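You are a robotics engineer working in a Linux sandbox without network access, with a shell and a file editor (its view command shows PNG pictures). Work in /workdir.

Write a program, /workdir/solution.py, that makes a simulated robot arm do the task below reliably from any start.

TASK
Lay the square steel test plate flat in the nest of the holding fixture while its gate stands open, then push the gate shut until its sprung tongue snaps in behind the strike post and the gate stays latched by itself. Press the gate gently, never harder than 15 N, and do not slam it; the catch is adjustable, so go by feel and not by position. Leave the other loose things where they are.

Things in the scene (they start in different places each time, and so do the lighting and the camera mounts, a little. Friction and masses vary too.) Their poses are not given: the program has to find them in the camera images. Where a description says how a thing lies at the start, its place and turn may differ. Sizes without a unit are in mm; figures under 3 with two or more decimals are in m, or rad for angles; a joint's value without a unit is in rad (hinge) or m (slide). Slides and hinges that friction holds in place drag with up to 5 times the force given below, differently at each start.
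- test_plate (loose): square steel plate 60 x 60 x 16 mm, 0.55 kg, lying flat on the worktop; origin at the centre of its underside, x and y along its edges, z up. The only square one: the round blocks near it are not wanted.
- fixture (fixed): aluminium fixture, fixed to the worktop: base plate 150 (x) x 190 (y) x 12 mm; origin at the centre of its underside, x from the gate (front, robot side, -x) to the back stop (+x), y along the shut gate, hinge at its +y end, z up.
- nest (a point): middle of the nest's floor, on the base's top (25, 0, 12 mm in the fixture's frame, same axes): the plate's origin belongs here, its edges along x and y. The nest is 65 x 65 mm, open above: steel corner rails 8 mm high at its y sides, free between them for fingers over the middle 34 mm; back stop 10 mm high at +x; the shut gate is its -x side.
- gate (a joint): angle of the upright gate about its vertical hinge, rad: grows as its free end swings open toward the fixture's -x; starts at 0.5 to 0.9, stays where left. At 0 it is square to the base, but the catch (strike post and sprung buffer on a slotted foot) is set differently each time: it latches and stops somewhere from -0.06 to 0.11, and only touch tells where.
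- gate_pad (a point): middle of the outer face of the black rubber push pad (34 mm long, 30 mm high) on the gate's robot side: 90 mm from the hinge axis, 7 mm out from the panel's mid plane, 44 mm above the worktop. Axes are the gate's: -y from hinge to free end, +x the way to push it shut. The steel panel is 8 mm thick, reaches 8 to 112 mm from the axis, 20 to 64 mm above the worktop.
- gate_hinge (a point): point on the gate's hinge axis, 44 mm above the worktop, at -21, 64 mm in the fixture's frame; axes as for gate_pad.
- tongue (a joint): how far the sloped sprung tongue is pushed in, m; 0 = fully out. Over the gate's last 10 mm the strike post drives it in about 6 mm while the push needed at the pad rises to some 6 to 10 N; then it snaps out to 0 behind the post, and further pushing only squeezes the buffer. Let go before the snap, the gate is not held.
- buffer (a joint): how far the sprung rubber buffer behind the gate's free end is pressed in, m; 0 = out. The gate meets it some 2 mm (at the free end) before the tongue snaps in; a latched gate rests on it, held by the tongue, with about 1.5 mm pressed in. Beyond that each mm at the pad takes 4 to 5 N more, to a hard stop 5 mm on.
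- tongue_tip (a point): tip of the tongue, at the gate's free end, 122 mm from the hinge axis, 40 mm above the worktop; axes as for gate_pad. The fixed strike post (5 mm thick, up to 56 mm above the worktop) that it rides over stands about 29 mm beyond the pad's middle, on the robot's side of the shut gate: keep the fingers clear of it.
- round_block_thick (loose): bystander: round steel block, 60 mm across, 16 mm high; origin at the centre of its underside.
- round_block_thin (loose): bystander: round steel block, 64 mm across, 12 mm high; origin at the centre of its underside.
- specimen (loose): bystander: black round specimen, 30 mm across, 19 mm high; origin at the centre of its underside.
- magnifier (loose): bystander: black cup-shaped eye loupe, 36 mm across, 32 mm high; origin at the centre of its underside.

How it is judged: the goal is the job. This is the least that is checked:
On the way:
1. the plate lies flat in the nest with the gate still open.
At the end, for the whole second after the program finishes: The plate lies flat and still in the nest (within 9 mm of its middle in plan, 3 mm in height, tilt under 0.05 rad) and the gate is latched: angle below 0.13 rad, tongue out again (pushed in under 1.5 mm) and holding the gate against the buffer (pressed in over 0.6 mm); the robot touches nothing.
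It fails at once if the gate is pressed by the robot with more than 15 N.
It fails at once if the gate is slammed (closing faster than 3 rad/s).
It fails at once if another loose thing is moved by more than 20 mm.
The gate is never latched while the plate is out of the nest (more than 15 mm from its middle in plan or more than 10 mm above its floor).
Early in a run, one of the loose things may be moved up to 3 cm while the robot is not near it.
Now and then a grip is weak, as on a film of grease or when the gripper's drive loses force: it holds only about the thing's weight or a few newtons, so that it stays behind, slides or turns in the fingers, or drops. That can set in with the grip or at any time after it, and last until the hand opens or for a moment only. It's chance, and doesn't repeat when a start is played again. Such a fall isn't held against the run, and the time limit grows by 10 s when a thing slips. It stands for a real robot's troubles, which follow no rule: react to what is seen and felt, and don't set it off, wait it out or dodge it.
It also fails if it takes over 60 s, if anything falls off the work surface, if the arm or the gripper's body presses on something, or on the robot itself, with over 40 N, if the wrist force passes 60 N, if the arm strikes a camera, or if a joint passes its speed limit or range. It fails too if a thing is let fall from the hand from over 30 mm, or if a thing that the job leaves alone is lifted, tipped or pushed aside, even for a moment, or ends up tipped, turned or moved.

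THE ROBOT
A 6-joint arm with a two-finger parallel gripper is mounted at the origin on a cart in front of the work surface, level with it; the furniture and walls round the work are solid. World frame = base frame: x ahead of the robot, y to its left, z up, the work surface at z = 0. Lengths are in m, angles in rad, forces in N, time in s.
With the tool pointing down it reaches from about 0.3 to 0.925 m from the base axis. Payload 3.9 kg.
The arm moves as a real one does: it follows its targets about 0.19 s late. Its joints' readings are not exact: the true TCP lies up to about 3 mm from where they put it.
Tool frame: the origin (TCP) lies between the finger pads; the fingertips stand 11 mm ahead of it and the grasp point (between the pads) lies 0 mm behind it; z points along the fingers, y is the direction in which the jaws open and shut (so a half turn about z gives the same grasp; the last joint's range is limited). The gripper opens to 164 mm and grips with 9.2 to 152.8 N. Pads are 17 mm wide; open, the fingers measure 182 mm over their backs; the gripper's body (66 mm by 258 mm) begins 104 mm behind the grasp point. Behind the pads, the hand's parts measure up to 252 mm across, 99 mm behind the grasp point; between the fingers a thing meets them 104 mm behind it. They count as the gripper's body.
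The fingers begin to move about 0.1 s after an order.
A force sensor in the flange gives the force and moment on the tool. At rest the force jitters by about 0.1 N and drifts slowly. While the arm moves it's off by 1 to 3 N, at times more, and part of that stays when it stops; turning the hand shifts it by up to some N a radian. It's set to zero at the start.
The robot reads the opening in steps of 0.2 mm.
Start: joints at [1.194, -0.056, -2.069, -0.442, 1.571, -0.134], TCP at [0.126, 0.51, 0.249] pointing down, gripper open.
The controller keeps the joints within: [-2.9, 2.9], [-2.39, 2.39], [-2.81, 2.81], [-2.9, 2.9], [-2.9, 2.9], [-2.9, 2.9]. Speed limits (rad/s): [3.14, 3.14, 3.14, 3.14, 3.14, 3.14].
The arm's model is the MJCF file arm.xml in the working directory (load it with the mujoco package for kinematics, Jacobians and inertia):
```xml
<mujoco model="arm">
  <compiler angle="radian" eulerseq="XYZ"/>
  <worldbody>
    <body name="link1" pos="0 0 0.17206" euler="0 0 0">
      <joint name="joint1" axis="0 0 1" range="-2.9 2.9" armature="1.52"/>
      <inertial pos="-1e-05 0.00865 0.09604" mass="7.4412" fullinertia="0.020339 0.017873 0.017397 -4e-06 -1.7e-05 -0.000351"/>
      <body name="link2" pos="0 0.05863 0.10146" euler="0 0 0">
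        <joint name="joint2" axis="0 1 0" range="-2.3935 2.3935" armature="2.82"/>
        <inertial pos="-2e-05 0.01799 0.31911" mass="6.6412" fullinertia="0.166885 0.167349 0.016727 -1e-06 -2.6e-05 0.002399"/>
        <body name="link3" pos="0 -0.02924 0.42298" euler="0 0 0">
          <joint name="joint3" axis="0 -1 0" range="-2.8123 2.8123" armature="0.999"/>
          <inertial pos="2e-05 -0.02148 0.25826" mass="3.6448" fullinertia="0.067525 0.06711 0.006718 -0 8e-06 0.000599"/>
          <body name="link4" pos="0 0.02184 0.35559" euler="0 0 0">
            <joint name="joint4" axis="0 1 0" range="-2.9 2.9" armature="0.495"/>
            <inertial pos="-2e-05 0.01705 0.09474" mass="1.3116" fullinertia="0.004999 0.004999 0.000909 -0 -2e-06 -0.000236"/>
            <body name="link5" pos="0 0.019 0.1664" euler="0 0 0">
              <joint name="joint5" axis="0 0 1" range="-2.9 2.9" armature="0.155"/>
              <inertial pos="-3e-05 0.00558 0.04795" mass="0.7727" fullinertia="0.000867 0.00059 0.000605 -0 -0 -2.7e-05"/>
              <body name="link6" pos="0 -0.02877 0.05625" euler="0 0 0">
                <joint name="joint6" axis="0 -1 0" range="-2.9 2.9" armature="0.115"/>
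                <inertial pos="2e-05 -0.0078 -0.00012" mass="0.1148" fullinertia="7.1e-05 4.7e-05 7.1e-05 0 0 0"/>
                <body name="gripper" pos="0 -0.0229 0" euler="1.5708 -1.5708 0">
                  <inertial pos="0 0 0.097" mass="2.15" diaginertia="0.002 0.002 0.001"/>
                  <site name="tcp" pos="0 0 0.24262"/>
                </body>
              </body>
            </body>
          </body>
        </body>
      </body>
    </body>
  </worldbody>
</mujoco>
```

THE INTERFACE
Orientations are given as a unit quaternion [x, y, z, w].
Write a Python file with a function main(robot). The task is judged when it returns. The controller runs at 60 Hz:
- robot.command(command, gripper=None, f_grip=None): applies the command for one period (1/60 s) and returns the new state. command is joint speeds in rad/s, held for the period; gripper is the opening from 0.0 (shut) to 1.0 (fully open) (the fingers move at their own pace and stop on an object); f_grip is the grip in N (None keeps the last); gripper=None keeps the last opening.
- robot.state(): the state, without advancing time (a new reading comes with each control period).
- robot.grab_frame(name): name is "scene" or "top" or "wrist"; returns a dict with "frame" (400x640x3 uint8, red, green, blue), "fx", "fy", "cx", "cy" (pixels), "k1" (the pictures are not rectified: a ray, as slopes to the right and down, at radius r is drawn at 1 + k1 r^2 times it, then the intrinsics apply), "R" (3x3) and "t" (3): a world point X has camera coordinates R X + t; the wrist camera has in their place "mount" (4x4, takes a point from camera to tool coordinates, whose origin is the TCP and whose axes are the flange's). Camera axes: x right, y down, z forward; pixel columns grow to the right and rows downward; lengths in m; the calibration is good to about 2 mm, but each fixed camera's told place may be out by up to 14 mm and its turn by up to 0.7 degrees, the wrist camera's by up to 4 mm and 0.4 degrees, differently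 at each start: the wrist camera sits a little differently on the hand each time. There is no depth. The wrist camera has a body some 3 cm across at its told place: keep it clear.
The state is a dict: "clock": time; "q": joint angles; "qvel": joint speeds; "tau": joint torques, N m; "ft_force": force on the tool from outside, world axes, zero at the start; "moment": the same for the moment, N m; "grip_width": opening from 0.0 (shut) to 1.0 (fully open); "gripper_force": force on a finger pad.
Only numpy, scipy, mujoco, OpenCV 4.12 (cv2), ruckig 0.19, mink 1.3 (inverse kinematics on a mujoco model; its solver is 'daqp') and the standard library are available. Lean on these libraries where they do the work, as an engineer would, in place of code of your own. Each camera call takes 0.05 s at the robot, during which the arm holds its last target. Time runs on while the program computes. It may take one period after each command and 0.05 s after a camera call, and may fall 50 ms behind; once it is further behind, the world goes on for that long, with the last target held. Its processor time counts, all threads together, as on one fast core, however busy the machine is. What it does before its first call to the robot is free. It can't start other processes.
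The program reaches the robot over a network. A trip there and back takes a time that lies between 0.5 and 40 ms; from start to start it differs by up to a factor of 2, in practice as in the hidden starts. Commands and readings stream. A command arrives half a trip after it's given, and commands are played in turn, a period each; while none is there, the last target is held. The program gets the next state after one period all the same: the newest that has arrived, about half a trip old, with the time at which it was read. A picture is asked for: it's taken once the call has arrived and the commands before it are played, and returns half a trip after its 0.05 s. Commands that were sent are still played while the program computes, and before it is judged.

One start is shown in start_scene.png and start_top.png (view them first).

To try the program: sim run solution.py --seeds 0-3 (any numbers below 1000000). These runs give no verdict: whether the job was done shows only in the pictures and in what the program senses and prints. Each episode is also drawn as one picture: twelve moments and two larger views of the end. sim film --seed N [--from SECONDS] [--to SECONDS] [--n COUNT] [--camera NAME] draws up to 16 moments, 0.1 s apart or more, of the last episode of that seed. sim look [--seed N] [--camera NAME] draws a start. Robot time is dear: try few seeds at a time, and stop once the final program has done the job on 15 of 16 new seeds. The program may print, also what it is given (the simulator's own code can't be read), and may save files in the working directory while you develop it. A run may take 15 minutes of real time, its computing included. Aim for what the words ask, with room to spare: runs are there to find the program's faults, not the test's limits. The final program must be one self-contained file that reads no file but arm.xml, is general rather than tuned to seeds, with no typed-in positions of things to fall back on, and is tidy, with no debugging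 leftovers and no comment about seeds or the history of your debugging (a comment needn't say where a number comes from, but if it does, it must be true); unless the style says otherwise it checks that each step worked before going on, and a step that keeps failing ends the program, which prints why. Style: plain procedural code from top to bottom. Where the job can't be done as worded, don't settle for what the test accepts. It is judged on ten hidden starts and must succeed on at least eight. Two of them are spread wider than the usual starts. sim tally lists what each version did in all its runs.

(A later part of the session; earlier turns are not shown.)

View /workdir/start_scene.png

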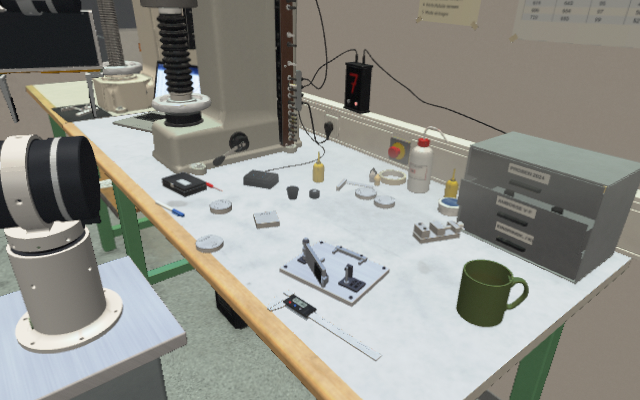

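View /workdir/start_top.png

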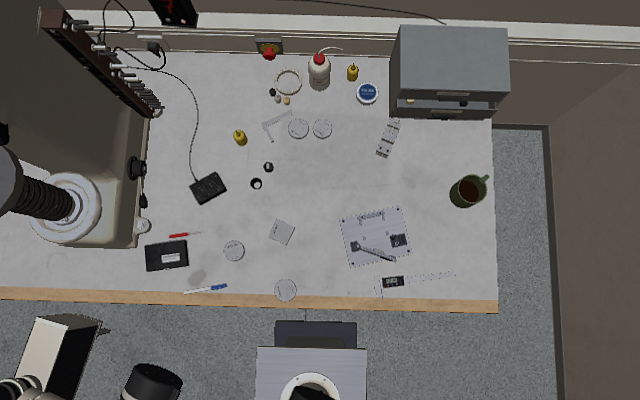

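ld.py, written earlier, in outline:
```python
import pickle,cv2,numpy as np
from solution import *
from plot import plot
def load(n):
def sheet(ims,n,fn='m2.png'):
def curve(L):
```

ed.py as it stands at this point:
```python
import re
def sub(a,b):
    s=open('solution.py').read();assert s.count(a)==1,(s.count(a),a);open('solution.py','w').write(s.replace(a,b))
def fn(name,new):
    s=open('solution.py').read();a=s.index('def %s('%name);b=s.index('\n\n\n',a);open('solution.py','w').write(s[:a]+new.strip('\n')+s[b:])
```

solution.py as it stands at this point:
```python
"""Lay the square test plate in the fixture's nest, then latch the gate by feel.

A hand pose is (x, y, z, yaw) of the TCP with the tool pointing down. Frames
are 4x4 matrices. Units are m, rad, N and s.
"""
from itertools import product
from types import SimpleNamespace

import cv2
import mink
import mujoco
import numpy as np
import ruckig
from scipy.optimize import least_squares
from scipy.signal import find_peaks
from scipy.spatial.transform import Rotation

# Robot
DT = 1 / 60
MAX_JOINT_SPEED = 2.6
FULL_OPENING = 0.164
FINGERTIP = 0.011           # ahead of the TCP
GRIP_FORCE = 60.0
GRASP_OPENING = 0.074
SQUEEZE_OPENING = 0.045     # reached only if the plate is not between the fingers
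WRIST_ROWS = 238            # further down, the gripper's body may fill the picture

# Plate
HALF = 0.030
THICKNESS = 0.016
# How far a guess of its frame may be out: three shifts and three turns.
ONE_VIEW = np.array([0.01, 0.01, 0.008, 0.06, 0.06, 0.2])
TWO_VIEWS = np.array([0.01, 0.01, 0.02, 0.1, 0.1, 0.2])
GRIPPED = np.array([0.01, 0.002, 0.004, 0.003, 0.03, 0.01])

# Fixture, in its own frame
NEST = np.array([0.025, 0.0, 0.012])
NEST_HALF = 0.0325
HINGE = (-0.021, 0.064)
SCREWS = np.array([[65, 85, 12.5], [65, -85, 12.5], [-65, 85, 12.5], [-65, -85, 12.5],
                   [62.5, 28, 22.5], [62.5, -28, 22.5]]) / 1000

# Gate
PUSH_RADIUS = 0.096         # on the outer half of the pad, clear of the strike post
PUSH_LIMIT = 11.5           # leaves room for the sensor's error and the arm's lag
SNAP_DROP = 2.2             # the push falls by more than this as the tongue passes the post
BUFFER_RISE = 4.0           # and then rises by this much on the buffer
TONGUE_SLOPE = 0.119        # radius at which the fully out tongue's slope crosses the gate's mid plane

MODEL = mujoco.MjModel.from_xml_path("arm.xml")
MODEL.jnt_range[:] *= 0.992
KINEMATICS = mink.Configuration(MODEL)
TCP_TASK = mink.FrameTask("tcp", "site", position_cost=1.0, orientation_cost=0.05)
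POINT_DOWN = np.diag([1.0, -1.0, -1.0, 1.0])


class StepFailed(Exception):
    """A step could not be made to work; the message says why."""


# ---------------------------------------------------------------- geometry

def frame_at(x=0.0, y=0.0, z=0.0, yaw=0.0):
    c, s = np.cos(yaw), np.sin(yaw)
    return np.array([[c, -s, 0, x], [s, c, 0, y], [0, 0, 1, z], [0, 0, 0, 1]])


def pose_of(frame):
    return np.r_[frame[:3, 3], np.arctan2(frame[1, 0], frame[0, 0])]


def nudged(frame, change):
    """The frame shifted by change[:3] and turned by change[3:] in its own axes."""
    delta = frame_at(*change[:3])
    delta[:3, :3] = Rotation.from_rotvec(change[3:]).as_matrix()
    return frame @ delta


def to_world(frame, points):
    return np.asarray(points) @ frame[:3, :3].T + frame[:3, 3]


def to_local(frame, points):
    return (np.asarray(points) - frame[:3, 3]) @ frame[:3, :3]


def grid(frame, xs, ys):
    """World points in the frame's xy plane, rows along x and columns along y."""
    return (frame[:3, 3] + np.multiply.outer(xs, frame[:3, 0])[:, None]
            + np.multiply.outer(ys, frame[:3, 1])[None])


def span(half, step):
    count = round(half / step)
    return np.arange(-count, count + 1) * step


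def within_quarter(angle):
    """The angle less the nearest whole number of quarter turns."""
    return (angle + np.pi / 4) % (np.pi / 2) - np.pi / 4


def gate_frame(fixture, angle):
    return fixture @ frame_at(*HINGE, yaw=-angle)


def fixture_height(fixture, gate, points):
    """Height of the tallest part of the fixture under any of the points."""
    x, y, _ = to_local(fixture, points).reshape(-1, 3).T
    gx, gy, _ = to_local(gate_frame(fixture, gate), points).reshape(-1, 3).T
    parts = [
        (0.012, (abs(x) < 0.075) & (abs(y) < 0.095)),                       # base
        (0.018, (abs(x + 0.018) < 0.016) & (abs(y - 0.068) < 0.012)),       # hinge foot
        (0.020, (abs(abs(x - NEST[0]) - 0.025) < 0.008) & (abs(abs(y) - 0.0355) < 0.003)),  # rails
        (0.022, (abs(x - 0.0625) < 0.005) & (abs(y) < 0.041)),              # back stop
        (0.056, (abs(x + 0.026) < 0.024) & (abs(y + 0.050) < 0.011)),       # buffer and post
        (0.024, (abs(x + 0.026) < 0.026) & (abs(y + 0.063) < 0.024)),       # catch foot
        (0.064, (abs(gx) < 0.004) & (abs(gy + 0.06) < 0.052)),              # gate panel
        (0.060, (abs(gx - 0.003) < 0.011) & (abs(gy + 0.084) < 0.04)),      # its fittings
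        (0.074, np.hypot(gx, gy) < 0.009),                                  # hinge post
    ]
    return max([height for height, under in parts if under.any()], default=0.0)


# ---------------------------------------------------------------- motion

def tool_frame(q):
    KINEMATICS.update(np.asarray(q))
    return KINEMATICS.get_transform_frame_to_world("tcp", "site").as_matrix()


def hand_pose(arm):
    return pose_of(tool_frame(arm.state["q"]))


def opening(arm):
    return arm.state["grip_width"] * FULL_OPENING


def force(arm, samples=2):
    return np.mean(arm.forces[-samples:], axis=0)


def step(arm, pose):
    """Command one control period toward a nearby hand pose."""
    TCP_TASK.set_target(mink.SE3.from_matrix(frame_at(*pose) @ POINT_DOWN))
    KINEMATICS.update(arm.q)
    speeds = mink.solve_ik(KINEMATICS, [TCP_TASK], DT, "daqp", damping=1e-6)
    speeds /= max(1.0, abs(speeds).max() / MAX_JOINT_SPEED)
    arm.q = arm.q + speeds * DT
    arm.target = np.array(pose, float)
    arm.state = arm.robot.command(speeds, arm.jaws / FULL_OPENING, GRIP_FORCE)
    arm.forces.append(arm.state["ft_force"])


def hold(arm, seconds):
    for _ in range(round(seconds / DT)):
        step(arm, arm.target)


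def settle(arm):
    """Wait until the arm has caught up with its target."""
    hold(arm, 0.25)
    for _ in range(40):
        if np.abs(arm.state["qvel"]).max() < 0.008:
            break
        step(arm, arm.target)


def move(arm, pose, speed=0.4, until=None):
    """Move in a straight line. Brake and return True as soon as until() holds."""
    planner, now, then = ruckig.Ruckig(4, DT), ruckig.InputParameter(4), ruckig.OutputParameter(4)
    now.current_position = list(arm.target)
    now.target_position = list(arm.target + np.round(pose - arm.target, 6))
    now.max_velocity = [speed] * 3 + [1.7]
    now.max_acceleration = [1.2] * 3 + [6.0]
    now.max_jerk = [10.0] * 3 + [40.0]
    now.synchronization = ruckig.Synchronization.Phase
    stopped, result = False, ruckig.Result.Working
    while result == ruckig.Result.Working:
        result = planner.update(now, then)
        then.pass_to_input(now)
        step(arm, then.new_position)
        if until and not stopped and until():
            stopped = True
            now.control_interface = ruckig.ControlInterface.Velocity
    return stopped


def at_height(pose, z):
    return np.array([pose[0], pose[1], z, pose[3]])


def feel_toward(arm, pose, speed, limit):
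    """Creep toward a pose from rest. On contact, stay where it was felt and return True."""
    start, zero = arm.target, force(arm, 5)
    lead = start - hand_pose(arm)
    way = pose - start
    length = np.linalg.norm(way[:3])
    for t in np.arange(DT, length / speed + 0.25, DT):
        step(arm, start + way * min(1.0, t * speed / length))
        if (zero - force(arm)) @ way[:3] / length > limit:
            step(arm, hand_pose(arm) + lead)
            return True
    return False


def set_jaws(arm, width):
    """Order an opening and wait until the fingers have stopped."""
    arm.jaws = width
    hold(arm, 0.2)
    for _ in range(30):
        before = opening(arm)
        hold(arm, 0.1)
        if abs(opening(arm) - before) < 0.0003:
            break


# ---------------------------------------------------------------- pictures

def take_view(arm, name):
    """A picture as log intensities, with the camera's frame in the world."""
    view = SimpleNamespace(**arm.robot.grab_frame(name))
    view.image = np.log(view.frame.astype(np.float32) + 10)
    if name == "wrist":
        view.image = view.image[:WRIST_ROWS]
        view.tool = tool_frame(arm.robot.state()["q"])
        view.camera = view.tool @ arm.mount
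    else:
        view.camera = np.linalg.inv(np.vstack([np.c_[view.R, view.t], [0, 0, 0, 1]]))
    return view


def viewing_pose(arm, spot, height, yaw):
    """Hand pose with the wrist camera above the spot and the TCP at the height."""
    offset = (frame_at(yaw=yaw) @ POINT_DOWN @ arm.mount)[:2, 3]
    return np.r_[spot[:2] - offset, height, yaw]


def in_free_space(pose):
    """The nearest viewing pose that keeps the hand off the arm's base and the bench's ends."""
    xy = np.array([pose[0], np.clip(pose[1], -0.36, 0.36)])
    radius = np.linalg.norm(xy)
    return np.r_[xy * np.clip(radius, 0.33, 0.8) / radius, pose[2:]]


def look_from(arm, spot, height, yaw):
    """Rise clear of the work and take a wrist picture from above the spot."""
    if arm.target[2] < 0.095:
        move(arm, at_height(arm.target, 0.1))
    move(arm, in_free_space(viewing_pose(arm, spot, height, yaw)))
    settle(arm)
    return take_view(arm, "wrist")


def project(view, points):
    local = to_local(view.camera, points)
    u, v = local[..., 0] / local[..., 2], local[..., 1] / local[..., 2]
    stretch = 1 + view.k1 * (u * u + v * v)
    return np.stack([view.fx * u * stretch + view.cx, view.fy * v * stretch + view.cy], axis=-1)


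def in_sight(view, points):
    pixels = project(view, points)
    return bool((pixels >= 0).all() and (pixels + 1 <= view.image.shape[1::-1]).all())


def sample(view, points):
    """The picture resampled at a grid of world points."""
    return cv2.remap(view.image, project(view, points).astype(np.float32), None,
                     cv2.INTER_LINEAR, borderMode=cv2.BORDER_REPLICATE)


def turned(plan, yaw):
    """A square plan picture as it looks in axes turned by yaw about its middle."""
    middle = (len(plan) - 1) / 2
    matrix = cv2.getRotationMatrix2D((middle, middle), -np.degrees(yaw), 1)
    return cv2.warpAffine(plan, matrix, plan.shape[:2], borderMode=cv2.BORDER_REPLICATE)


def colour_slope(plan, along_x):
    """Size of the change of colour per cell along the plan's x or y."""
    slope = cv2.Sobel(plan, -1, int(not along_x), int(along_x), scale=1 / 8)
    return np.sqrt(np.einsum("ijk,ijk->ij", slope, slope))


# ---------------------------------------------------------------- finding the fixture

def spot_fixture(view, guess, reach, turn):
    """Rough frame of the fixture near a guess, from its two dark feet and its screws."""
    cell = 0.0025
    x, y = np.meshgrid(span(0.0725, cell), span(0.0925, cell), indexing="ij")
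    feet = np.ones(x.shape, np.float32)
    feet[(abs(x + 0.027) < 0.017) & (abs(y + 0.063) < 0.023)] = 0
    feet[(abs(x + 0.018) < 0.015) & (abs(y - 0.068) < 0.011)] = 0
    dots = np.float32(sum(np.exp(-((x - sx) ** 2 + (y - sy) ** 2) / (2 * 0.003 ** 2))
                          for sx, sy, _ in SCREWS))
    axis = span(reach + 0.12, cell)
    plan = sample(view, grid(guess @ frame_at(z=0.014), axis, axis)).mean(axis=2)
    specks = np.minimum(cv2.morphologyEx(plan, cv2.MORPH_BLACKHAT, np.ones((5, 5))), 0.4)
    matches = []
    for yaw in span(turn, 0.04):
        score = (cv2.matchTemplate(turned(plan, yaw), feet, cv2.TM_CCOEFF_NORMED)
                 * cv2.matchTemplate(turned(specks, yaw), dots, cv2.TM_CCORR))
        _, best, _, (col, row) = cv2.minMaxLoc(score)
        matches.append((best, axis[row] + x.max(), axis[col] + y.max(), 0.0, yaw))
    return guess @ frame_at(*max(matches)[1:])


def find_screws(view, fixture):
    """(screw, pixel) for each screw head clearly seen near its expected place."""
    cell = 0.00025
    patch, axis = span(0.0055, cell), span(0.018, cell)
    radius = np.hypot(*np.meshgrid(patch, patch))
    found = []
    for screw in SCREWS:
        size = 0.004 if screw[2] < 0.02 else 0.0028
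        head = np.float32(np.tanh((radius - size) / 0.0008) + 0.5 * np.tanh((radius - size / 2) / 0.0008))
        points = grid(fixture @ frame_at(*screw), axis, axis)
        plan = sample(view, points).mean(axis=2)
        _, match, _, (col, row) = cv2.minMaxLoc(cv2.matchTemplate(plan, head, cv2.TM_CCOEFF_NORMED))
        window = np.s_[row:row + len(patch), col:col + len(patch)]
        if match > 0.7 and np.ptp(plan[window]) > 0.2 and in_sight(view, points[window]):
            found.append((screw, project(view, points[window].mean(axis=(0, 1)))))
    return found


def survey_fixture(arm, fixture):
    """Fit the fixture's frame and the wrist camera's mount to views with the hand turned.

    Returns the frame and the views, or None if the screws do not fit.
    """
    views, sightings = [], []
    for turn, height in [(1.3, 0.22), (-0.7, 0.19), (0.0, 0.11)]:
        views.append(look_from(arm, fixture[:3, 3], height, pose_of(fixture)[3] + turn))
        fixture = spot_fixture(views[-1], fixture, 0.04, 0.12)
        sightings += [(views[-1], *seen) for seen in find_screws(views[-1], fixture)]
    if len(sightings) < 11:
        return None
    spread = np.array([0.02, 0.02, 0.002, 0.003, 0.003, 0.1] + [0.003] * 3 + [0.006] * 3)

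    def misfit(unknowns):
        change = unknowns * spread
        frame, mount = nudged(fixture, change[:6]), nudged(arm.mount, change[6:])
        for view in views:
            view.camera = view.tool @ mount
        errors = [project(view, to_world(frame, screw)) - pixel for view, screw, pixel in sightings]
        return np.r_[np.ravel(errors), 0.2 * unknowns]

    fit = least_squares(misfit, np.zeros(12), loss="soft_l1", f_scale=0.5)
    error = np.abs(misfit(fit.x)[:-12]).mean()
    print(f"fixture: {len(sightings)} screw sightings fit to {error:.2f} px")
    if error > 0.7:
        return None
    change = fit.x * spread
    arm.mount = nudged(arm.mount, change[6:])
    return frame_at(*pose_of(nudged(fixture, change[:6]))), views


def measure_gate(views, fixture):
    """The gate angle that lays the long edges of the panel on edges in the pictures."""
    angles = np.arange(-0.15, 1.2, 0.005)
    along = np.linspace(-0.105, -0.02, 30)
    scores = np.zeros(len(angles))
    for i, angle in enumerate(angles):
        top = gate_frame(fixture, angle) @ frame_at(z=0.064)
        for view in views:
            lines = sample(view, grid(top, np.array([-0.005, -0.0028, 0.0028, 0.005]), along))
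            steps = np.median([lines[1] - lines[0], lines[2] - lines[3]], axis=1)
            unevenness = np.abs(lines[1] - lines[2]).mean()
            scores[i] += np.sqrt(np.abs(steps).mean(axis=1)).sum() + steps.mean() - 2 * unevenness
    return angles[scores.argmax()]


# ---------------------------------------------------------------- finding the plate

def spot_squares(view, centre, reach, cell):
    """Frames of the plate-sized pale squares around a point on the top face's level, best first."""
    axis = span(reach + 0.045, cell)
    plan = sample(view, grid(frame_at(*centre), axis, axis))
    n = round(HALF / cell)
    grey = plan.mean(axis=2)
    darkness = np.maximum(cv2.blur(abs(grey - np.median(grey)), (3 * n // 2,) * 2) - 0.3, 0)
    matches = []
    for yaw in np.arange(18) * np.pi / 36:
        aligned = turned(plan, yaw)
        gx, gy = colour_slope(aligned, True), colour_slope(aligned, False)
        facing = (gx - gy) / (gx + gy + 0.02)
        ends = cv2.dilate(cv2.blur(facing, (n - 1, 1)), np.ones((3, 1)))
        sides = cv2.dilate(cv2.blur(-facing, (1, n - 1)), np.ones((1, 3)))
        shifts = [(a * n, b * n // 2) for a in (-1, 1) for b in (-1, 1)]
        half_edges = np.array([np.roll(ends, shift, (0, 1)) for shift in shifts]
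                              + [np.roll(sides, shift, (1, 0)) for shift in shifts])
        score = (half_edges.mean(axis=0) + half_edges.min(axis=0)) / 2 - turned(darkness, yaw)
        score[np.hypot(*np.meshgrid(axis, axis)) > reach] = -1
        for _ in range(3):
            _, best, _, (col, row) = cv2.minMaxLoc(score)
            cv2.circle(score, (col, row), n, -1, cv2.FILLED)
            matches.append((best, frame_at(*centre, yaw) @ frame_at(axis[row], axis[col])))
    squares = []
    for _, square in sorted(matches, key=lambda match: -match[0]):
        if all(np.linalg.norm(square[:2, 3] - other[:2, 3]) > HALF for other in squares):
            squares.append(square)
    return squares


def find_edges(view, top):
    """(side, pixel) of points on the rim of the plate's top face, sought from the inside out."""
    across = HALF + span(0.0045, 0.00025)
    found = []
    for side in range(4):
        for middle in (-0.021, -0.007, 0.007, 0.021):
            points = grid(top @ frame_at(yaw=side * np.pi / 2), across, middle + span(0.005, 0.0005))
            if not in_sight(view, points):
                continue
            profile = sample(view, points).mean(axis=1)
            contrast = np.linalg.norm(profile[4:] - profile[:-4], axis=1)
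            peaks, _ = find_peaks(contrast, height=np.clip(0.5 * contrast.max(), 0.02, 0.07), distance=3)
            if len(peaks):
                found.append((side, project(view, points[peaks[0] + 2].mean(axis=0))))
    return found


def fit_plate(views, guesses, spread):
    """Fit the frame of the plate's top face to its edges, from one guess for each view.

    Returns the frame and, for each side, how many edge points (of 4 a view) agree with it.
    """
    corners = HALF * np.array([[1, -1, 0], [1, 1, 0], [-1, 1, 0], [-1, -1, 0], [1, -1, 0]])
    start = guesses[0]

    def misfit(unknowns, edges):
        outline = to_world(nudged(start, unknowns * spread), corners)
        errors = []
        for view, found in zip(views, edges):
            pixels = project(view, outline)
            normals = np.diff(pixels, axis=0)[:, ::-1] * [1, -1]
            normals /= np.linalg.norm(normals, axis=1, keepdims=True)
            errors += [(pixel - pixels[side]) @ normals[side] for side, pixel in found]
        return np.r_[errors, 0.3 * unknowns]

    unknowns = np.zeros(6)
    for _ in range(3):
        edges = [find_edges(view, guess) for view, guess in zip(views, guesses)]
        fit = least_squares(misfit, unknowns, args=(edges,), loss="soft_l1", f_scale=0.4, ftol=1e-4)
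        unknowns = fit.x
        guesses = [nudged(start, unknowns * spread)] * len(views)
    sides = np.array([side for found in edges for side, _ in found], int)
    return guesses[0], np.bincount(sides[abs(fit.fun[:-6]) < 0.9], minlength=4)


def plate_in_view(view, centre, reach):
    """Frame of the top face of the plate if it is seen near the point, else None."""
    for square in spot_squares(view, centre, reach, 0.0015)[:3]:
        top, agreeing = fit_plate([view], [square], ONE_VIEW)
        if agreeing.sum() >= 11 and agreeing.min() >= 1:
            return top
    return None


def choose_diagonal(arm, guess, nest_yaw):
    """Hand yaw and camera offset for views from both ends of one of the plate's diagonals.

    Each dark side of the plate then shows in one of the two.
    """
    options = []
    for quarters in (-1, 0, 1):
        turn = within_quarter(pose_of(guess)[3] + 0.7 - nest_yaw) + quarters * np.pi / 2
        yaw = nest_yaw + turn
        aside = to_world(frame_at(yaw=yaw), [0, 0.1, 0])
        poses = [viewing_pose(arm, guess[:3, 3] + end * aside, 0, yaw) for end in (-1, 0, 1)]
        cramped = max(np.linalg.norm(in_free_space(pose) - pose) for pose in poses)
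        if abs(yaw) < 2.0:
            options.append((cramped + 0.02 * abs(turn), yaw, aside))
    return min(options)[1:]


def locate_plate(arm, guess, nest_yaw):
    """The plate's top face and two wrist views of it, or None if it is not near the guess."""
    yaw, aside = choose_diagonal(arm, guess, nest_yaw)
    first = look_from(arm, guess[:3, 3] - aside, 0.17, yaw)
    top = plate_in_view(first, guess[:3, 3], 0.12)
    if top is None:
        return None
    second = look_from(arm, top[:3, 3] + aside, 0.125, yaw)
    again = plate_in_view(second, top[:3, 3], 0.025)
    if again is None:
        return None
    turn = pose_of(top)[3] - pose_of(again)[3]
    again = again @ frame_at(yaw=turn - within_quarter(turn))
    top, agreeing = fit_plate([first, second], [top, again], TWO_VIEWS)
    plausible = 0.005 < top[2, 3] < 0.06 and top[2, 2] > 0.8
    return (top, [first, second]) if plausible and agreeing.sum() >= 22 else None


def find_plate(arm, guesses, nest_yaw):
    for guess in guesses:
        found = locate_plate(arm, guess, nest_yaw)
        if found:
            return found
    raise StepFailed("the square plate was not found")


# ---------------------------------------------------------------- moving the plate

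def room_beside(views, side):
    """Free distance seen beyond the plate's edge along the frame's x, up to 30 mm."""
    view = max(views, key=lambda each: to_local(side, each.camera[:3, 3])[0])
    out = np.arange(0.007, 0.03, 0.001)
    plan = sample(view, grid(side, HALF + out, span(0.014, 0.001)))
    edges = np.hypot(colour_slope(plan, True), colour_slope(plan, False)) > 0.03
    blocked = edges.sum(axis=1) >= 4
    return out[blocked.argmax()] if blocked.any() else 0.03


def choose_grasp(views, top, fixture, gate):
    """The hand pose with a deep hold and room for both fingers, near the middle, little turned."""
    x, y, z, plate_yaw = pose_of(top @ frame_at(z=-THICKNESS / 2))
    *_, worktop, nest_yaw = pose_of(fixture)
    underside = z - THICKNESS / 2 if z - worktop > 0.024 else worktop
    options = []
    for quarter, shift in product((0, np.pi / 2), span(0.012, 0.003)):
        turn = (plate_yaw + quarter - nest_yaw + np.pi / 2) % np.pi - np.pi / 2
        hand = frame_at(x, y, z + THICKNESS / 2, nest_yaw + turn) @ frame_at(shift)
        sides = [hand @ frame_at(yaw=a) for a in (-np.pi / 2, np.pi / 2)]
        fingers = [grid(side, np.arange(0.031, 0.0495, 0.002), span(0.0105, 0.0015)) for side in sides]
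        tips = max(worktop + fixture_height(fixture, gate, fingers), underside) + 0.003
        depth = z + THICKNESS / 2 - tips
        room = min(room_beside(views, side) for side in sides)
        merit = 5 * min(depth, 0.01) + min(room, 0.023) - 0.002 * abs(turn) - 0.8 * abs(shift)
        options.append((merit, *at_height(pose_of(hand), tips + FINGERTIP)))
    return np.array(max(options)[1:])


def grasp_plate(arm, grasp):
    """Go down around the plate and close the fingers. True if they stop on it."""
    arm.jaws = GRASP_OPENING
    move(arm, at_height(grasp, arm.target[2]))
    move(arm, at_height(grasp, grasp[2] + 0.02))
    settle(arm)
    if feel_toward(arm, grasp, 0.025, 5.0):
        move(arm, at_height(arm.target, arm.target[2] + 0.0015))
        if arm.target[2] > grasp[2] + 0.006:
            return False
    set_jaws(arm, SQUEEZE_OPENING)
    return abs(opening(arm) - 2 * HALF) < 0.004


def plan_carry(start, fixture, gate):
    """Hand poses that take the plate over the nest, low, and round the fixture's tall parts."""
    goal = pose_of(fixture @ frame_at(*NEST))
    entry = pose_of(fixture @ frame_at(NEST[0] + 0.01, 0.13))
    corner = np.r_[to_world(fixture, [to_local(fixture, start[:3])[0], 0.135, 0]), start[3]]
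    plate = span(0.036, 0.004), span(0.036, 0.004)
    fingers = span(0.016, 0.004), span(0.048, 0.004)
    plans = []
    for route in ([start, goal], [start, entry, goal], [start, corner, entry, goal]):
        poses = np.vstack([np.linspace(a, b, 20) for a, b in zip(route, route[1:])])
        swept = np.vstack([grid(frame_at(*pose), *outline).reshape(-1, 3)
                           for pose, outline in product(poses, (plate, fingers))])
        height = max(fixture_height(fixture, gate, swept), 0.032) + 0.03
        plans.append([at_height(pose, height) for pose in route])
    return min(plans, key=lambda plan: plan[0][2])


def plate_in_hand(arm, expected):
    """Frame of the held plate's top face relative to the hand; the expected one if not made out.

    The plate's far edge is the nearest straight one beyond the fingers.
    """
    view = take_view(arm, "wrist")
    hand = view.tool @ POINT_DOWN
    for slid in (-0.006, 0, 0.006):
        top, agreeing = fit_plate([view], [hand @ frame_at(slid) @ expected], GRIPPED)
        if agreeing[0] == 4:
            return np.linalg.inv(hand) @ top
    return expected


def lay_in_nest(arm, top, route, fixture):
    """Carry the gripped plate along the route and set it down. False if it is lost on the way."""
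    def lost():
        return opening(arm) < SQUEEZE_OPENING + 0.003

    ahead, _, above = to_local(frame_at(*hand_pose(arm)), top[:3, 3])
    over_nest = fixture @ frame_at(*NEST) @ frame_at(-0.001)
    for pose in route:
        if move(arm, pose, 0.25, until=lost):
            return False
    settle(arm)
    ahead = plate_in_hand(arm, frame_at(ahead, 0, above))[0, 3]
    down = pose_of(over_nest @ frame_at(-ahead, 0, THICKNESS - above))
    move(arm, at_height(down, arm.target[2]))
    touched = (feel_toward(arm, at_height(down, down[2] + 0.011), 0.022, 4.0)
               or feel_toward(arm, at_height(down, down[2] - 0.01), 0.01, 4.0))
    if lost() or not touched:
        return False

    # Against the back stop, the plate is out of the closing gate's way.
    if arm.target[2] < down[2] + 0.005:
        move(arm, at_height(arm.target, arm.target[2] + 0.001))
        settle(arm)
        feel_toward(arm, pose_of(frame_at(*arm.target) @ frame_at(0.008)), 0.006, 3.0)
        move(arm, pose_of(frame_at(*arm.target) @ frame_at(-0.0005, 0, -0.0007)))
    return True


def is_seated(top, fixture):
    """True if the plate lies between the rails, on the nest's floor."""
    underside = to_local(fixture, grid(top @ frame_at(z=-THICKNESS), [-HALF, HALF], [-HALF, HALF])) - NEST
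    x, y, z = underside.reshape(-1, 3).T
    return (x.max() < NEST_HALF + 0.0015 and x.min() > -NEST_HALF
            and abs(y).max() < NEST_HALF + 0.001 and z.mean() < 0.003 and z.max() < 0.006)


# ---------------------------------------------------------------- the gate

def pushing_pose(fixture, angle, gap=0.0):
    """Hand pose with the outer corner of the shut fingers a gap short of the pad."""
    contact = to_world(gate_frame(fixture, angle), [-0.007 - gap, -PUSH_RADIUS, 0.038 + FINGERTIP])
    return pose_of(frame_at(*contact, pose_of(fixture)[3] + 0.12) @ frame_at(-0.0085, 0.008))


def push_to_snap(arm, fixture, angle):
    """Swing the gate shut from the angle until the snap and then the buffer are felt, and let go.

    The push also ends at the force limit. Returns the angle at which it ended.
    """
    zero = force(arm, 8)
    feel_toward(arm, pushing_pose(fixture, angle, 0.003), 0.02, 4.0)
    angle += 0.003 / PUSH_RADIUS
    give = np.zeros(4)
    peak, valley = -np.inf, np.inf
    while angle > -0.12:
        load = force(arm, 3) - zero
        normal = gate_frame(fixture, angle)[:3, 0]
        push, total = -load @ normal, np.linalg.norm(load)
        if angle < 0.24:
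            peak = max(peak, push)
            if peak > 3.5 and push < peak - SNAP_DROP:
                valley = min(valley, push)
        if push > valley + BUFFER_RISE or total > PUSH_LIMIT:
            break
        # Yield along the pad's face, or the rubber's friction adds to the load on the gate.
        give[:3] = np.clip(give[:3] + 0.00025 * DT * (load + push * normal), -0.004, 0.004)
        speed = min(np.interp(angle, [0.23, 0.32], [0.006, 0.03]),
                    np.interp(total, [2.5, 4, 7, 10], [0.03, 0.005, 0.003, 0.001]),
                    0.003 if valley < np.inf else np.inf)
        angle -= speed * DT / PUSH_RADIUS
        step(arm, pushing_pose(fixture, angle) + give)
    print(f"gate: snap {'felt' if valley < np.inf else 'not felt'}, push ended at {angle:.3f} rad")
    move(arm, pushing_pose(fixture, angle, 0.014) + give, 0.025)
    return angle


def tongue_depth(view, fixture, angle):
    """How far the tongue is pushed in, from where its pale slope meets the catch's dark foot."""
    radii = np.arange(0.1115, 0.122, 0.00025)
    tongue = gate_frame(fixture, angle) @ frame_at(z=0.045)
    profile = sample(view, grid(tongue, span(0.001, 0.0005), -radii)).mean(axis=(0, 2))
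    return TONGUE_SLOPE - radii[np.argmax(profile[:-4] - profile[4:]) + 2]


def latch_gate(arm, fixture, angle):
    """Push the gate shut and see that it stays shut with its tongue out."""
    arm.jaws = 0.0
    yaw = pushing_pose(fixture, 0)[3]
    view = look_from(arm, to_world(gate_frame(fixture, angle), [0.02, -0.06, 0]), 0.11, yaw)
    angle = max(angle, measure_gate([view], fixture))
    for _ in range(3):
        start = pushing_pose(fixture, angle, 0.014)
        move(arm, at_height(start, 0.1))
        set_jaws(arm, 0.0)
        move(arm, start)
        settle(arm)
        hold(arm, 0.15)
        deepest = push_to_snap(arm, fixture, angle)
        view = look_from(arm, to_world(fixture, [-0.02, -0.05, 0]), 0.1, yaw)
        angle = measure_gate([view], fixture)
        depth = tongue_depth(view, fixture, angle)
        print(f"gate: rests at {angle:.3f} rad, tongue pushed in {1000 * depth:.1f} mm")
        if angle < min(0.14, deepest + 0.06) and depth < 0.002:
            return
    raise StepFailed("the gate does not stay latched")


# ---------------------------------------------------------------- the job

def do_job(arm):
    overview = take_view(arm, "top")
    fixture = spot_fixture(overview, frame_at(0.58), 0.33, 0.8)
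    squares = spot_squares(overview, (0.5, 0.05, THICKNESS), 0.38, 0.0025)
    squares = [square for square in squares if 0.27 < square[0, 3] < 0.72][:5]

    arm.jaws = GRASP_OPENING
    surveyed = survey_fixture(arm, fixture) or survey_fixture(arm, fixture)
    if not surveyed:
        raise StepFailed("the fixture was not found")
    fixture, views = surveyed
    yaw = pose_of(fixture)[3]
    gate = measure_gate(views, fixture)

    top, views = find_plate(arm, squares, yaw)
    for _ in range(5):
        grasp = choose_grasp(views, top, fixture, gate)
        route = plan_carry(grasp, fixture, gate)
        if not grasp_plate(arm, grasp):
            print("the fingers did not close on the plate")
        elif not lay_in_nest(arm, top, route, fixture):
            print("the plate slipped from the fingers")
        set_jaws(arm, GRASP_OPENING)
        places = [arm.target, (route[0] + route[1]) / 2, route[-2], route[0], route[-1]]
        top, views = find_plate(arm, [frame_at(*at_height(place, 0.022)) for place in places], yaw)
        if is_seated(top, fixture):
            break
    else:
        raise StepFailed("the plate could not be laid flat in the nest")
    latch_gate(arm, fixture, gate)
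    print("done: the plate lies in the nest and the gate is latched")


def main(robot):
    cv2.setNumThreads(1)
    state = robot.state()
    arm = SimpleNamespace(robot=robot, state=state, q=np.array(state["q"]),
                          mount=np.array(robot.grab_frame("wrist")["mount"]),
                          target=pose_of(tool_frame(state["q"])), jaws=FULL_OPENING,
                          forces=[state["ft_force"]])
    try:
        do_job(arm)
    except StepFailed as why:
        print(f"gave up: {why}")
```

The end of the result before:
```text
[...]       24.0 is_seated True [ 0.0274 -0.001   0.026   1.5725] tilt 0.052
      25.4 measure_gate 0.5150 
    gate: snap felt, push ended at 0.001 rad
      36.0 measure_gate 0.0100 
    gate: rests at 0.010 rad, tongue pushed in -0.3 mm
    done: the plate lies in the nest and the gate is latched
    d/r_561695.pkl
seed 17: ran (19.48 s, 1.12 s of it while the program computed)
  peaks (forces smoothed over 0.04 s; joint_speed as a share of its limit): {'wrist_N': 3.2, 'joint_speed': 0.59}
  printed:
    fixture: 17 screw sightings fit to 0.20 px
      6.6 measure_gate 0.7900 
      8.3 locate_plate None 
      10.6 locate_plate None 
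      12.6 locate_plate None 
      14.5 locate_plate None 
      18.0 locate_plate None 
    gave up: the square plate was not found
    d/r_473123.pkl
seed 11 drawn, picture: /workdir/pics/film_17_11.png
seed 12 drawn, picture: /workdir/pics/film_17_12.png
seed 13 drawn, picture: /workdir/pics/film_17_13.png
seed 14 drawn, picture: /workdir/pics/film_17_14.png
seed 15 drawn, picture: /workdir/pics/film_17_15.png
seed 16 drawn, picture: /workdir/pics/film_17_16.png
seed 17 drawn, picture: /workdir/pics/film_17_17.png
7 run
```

```bash
cd /workdir; python - <<'E'
from ld import *
L=load(473123);sheet([v.frame for v in L['views']],3)
for s in spot_squares(L['views'][0],(0.5,0.05,THICKNESS),.38,.0025):print(pose_of(s))
for c in L['calls']:
    if c[0]=='fit_plate':print(c[1],pose_of(c[3][0]),c[3][1])
ps=[]
for n in (734190,850429):
  L=load(n);t=L['t'];k=(t>12)&(t<23)
  ps+=[('F',t[k],L['F'][k]),('z',t[k],np.c_[L['X'][k,2],L['P'][k,2]]*1000)]
  print([c for c in L['calls'] if c[0]=='feel_toward'])
plot(ps)
E
```

View /workdir/m2.png

View /workdir/m.png

```text
[0.7957 0.0717 0.016  0.1745]
[0.4159 0.2722 0.016  1.2217]
[ 0.6325 -0.185   0.016   0.    ]
[0.5385 0.1573 0.016  0.9599]
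[ 0.7933 -0.003   0.016   0.5236]
[ 0.3157 -0.2246  0.016   0.0873]
[ 0.6378 -0.1252  0.016   1.4835]
[0.215 0.25  0.016 0.   ]
[ 0.17   -0.1369  0.016   1.4835]
[0.4113 0.0625 0.016  0.2618]
[ 0.6584 -0.0566  0.016   0.1745]
8.3167 [0.4289 0.2663 0.0099 1.4865] [1 2 2 2]
8.3167 [0.4429 0.3457 0.0165 0.202 ] [4 2 0 0]
8.3167 [0.3381 0.3252 0.0166 1.4212] [0 2 2 1]
10.5583 [ 0.6468 -0.2032  0.0544  1.4137] [2 2 4 2]
10.5583 [ 0.6512 -0.14    0.0315  1.4938] [2 0 2 4]
10.5583 [ 0.5971 -0.1943 -0.0006  1.4928] [1 3 4 1]
12.5833 [ 0.5483  0.1537 -0.0072  0.0645] [1 2 1 2]
12.5833 [0.4832 0.054  0.0154 0.2733] [0 0 4 0]
12.5833 [0.5702 0.2655 0.0163 0.5569] [4 0 0 0]
14.4917 [ 0.3201 -0.2428  0.0343  0.2293] [2 2 1 2]
14.4917 [ 0.2269 -0.2933  0.034  -0.0222] [4 2 1 0]
14.4917 [ 0.3246 -0.172   0.0187  0.0345] [1 0 4 4]
16.6417 [ 0.638  -0.199   0.0147  1.579 ] [3 4 4 2]
18.0083 [ 0.6461 -0.2044 -0.0099  1.45  ] [1 1 4 2]
18.0083 [ 0.6158 -0.201   0.0205  1.6721] [2 1 1 4]
18.0083 [ 0.5675 -0.2695  0.0147  0.    ] [0 0 0 0]
[('feel_toward', 11.525, 12.575, False), ('feel_toward', 15.7833, 17.1167, False), ('feel_toward', 17.1167, 18.4667, True), ('feel_toward', 18.8833, 19.1167, True), ('feel_toward', 26.3167, 27.1167, False)]
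[('feel_toward', 12.6583, 13.6917, False), ('feel_toward', 17.575, 18.8917, False), ('feel_toward', 18.8917, 20.425, True), ('feel_toward', 20.925, 21.4583, True), ('feel_toward', 28.7583, 29.5417, False)]
```

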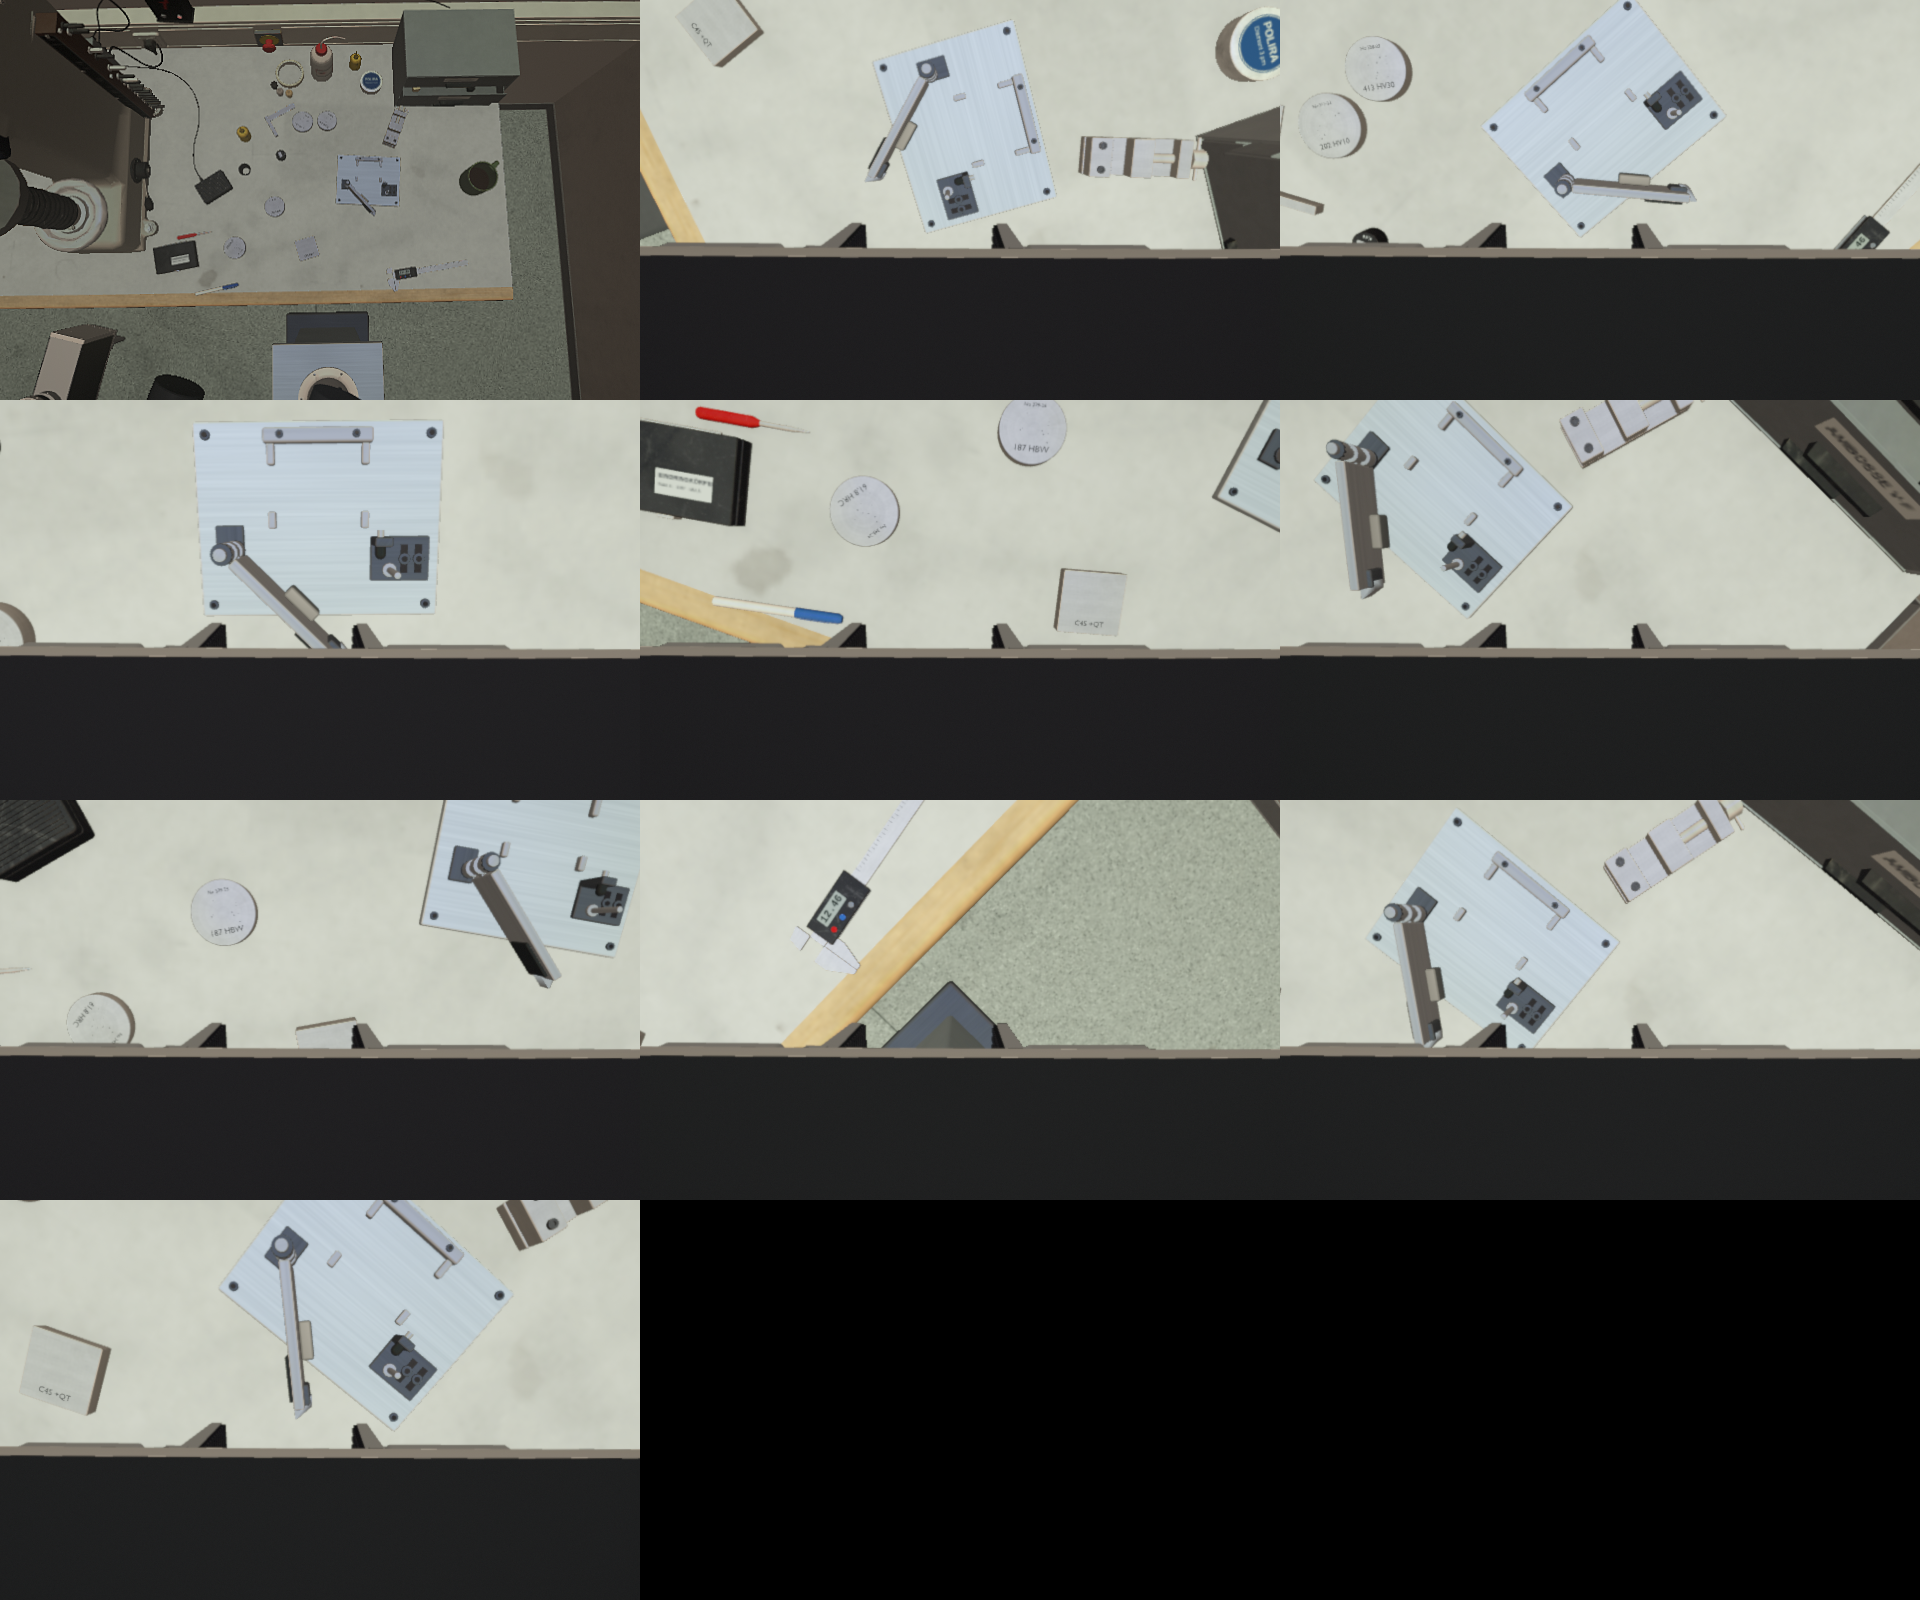

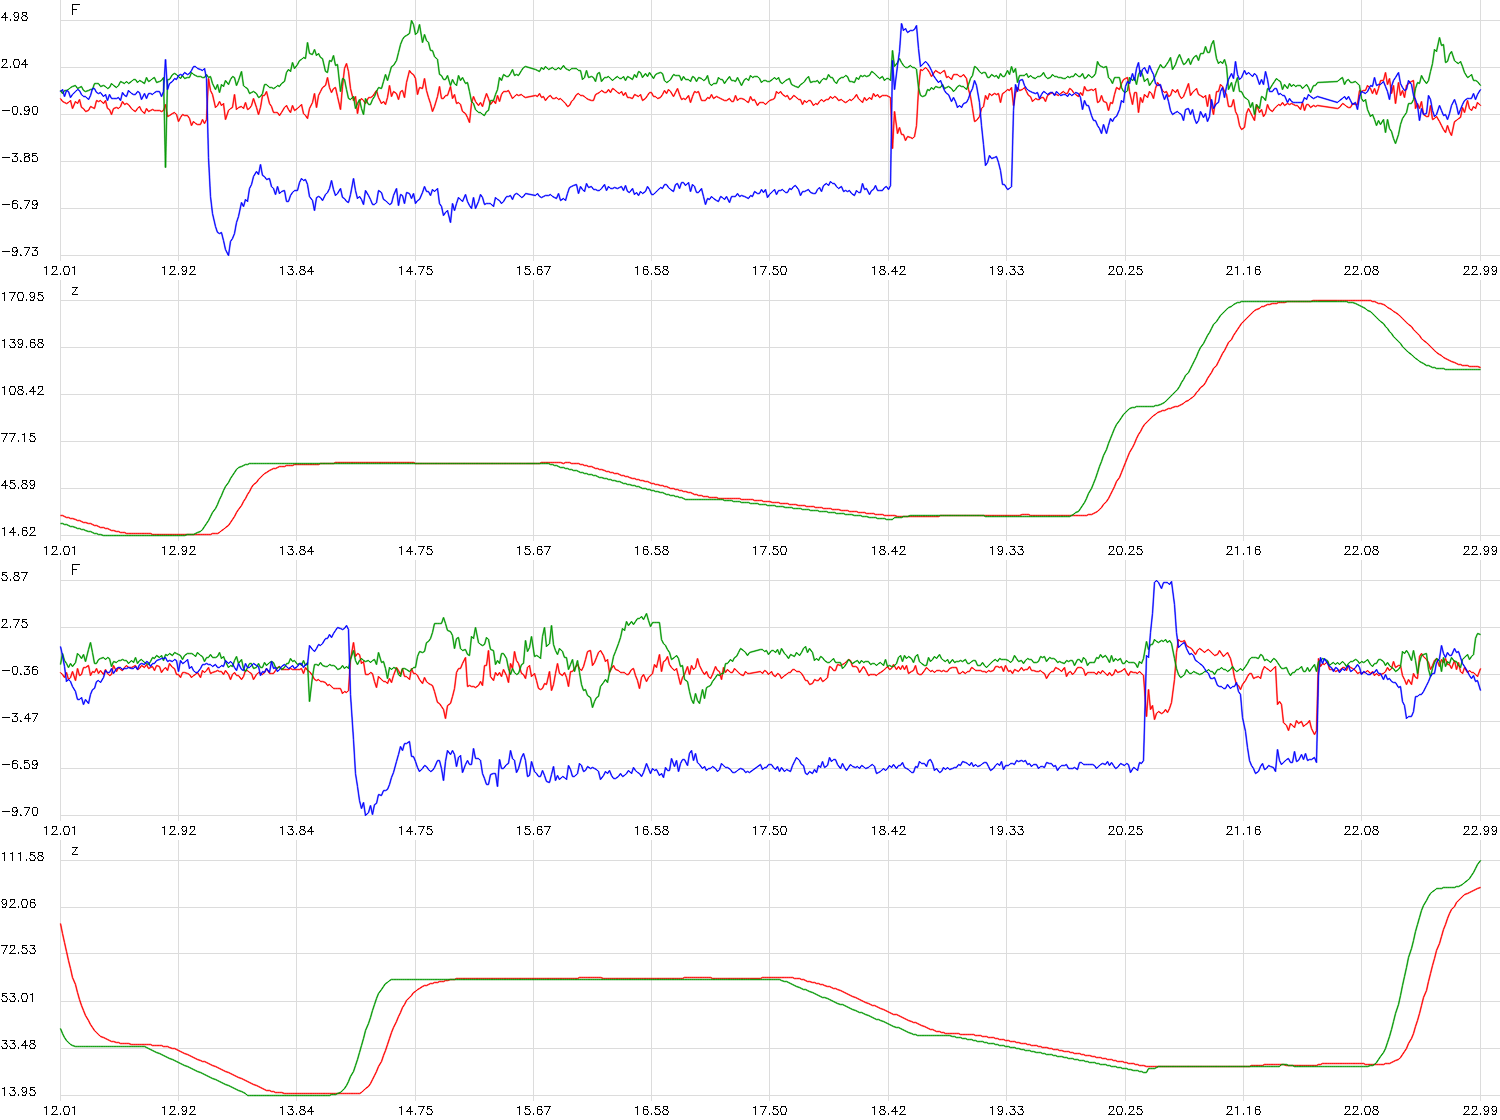

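```bash
cd /workdir; python - <<'E'
from ed import *
fn('find_plate','''
def find_plate(arm, guess, nest_yaw):
    """Locate the plate near the guess or, failing that, by searching the worktop from high up."""
    found = locate_plate(arm, guess, nest_yaw)
    for strip in sorted(SEARCH_STRIPS, key=lambda x: abs(x - guess[0, 3])):
        if found:
            break
        middle = np.array([strip, np.clip(guess[1, 3], -0.1, 0.1), THICKNESS])
        top = plate_in_view(look_from(arm, middle, 0.3, 0.0), middle, 0.36)
        if top is not None:
            found = locate_plate(arm, top, nest_yaw)
    if not found:
        raise StepFailed("the square plate was not found")
    return found
''')
sub('''WRIST_ROWS = 238 ''','''SEARCH_STRIPS = (0.42, 0.54, 0.66)  # x of overlapping wrist views that cover the worktop in reach
WRIST_ROWS = 238 ''')
fn('plate_in_view','''
def plate_in_view(view, centre, reach):
    """Frame of the top face of the plate if it is seen near the point, else None."""
    fits = [fit_plate([view], [square], ONE_VIEW)
            for square in spot_squares(view, centre, reach, 0.0015)[:3]]
    top, agreeing = max(fits, key=lambda fit: fit[1].sum())
    return top if agreeing.sum() >= 11 and agreeing.min() >= 1 else None
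''')
sub('''    squares = [square for square in squares if 0.27 < square[0, 3] < 0.72][:5]
''','')
sub('''    top, views = find_plate(arm, squares, yaw)
''','''    likely = [square for square in squares
              if square[0, 3] < 0.72 and fixture_height(fixture, gate, square[:3, 3]) == 0]
    top, views = find_plate(arm, (likely or squares)[0], yaw)
''')
sub('''        places = [arm.target, (route[0] + route[1]) / 2, route[-2], route[0], route[-1]]
        top, views = find_plate(arm, [frame_at(*at_height(place, 0.022)) for place in places], yaw)
''','''        top, views = find_plate(arm, frame_at(*at_height(arm.target, 0.022)), yaw)
''')
sub('arm.target[2] + 0.001))\n        settle','arm.target[2] + 0.0022))\n        settle')
sub('''frame_at(-0.0005, 0, -0.0007)))
''','''frame_at(-0.0005, 0, -0.002)))
        hold(arm, 0.15)
''')
E
cat > inj.py <<'E'

_lay=lay_in_nest;_n=[0];_loc=locate_plate;_m=[0]
def lay_in_nest(arm,top,route,fixture):
    _n[0]+=1
    if _n[0]>1: return _lay(arm,top,route,fixture)
    fake=fixture@frame_at(*NEST)@frame_at(*OFF)@frame_at(*-NEST)
    return _lay(arm,top,route[:-1]+[at_height(pose_of(fake@frame_at(*NEST)),route[0][2])],fake)
def locate_plate(*a):
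    _m[0]+=1
    return None if _m[0] in SKIP else _loc(*a)
def latch_gate(*a): pass
E
sed -i 's/_n=\[0\]/_c=[0]/; s/_n\[0\]/_c[0]/g' inj.py
t(){ (cat solution.py wrap_tail.py inj.py; echo "OFF=$2;SKIP=$3") > dbg_inj.py; sim run dbg_inj.py --seeds $1; }
t 17 "(0.01,0.102,0,0.2)" "()"; t 18 "(0.005,0.02,0,0.25)" "(1,)";  t 19 "(0.012,0.06,0,-0.1)" "(2,)"
```

```text
seed 17: stopped at 60.00 s: out of time (60.0 s, 1.82 s of it while the program computed)
  peaks (forces smoothed over 0.04 s; joint_speed as a share of its limit): {'wrist_N': 27.81, 'joint_speed': 0.69}
  printed:
    fixture: 17 screw sightings fit to 0.22 px
      6.6 measure_gate 0.7900 
      8.4 locate_plate None 
      13.0 locate_plate ([0.4224 0.0359 0.0143 0.2647] tilt 0.060, (v, v)) 
      13.0 choose_grasp [0.4222 0.0355 0.0146 0.2647] 
      19.6 plate_in_hand [-0.0003  0.0004 -0.0014  0.0003] tilt 0.030 
      29.1 locate_plate ([ 0.6727 -0.0276  0.0238  0.0827] tilt 0.270, (v, v)) 
      29.1 is_seated False [0.0422 0.1092 0.0232 0.1564] tilt 0.270
      29.1 choose_grasp [ 0.6725 -0.0297  0.0266  0.0827] 
    the fingers did not close on the plate
      37.1 locate_plate ([ 0.6729 -0.0221  0.0225  0.0349] tilt 0.242, (v, v)) 
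      37.1 is_seated False [0.042  0.1146 0.0219 0.1086] tilt 0.242
      37.1 choose_grasp [ 0.6729 -0.0241  0.0146 -1.5359] 
      43.8 plate_in_hand [-0.006   0.0016  0.0056 -0.0102] tilt 0.002 
      53.0 locate_plate ([ 0.6591 -0.1369  0.0331 -0.0681] tilt 0.187, (v, v)) 
      53.0 is_seated False [ 0.0366 -0.0009  0.0325  0.0056] tilt 0.187
      53.0 choose_grasp [ 0.6605 -0.1371  0.0346 -0.0681] 
      57.6 plate_in_hand [-0.004   0.0011 -0.002  -0.0072] tilt 0.000 
    d/r_473123.pkl
seed 17 drawn, picture: /workdir/pics/film_18_17.png
1 run
seed 18: ran (19.42 s, 2.05 s of it while the program computed)
  peaks (forces smoothed over 0.04 s; joint_speed as a share of its limit): {'wrist_N': 3.93, 'joint_speed': 0.58}
  printed:
    fixture: 16 screw sightings fit to 0.23 px
      6.3 measure_gate 0.6900 
      11.0 locate_plate None 
      16.0 locate_plate None 
    gave up: the square plate was not found
    d/r_747239.pkl
seed 18 drawn, picture: /workdir/pics/film_19_18.png
1 run
seed 19: ran (34.39 s, 2.46 s of it while the program computed)
  peaks (forces smoothed over 0.04 s; joint_speed as a share of its limit): {'wrist_N': 6.9, 'joint_speed': 0.65}
  printed:
    fixture: 16 screw sightings fit to 0.17 px
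      6.7 measure_gate 0.6200 
      10.6 locate_plate ([0.5622 0.2674 0.0164 0.6837] tilt 0.017, (v, v)) 
      10.6 choose_grasp [0.5623 0.2675 0.0139 0.6837] 
      18.2 plate_in_hand [-0.0022  0.0008 -0.0067 -0.0015] tilt 0.005 
      26.1 locate_plate None 
      31.0 locate_plate None 
    gave up: the square plate was not found
    d/r_857846.pkl
seed 19 drawn, picture: /workdir/pics/film_20_19.png
1 run
```

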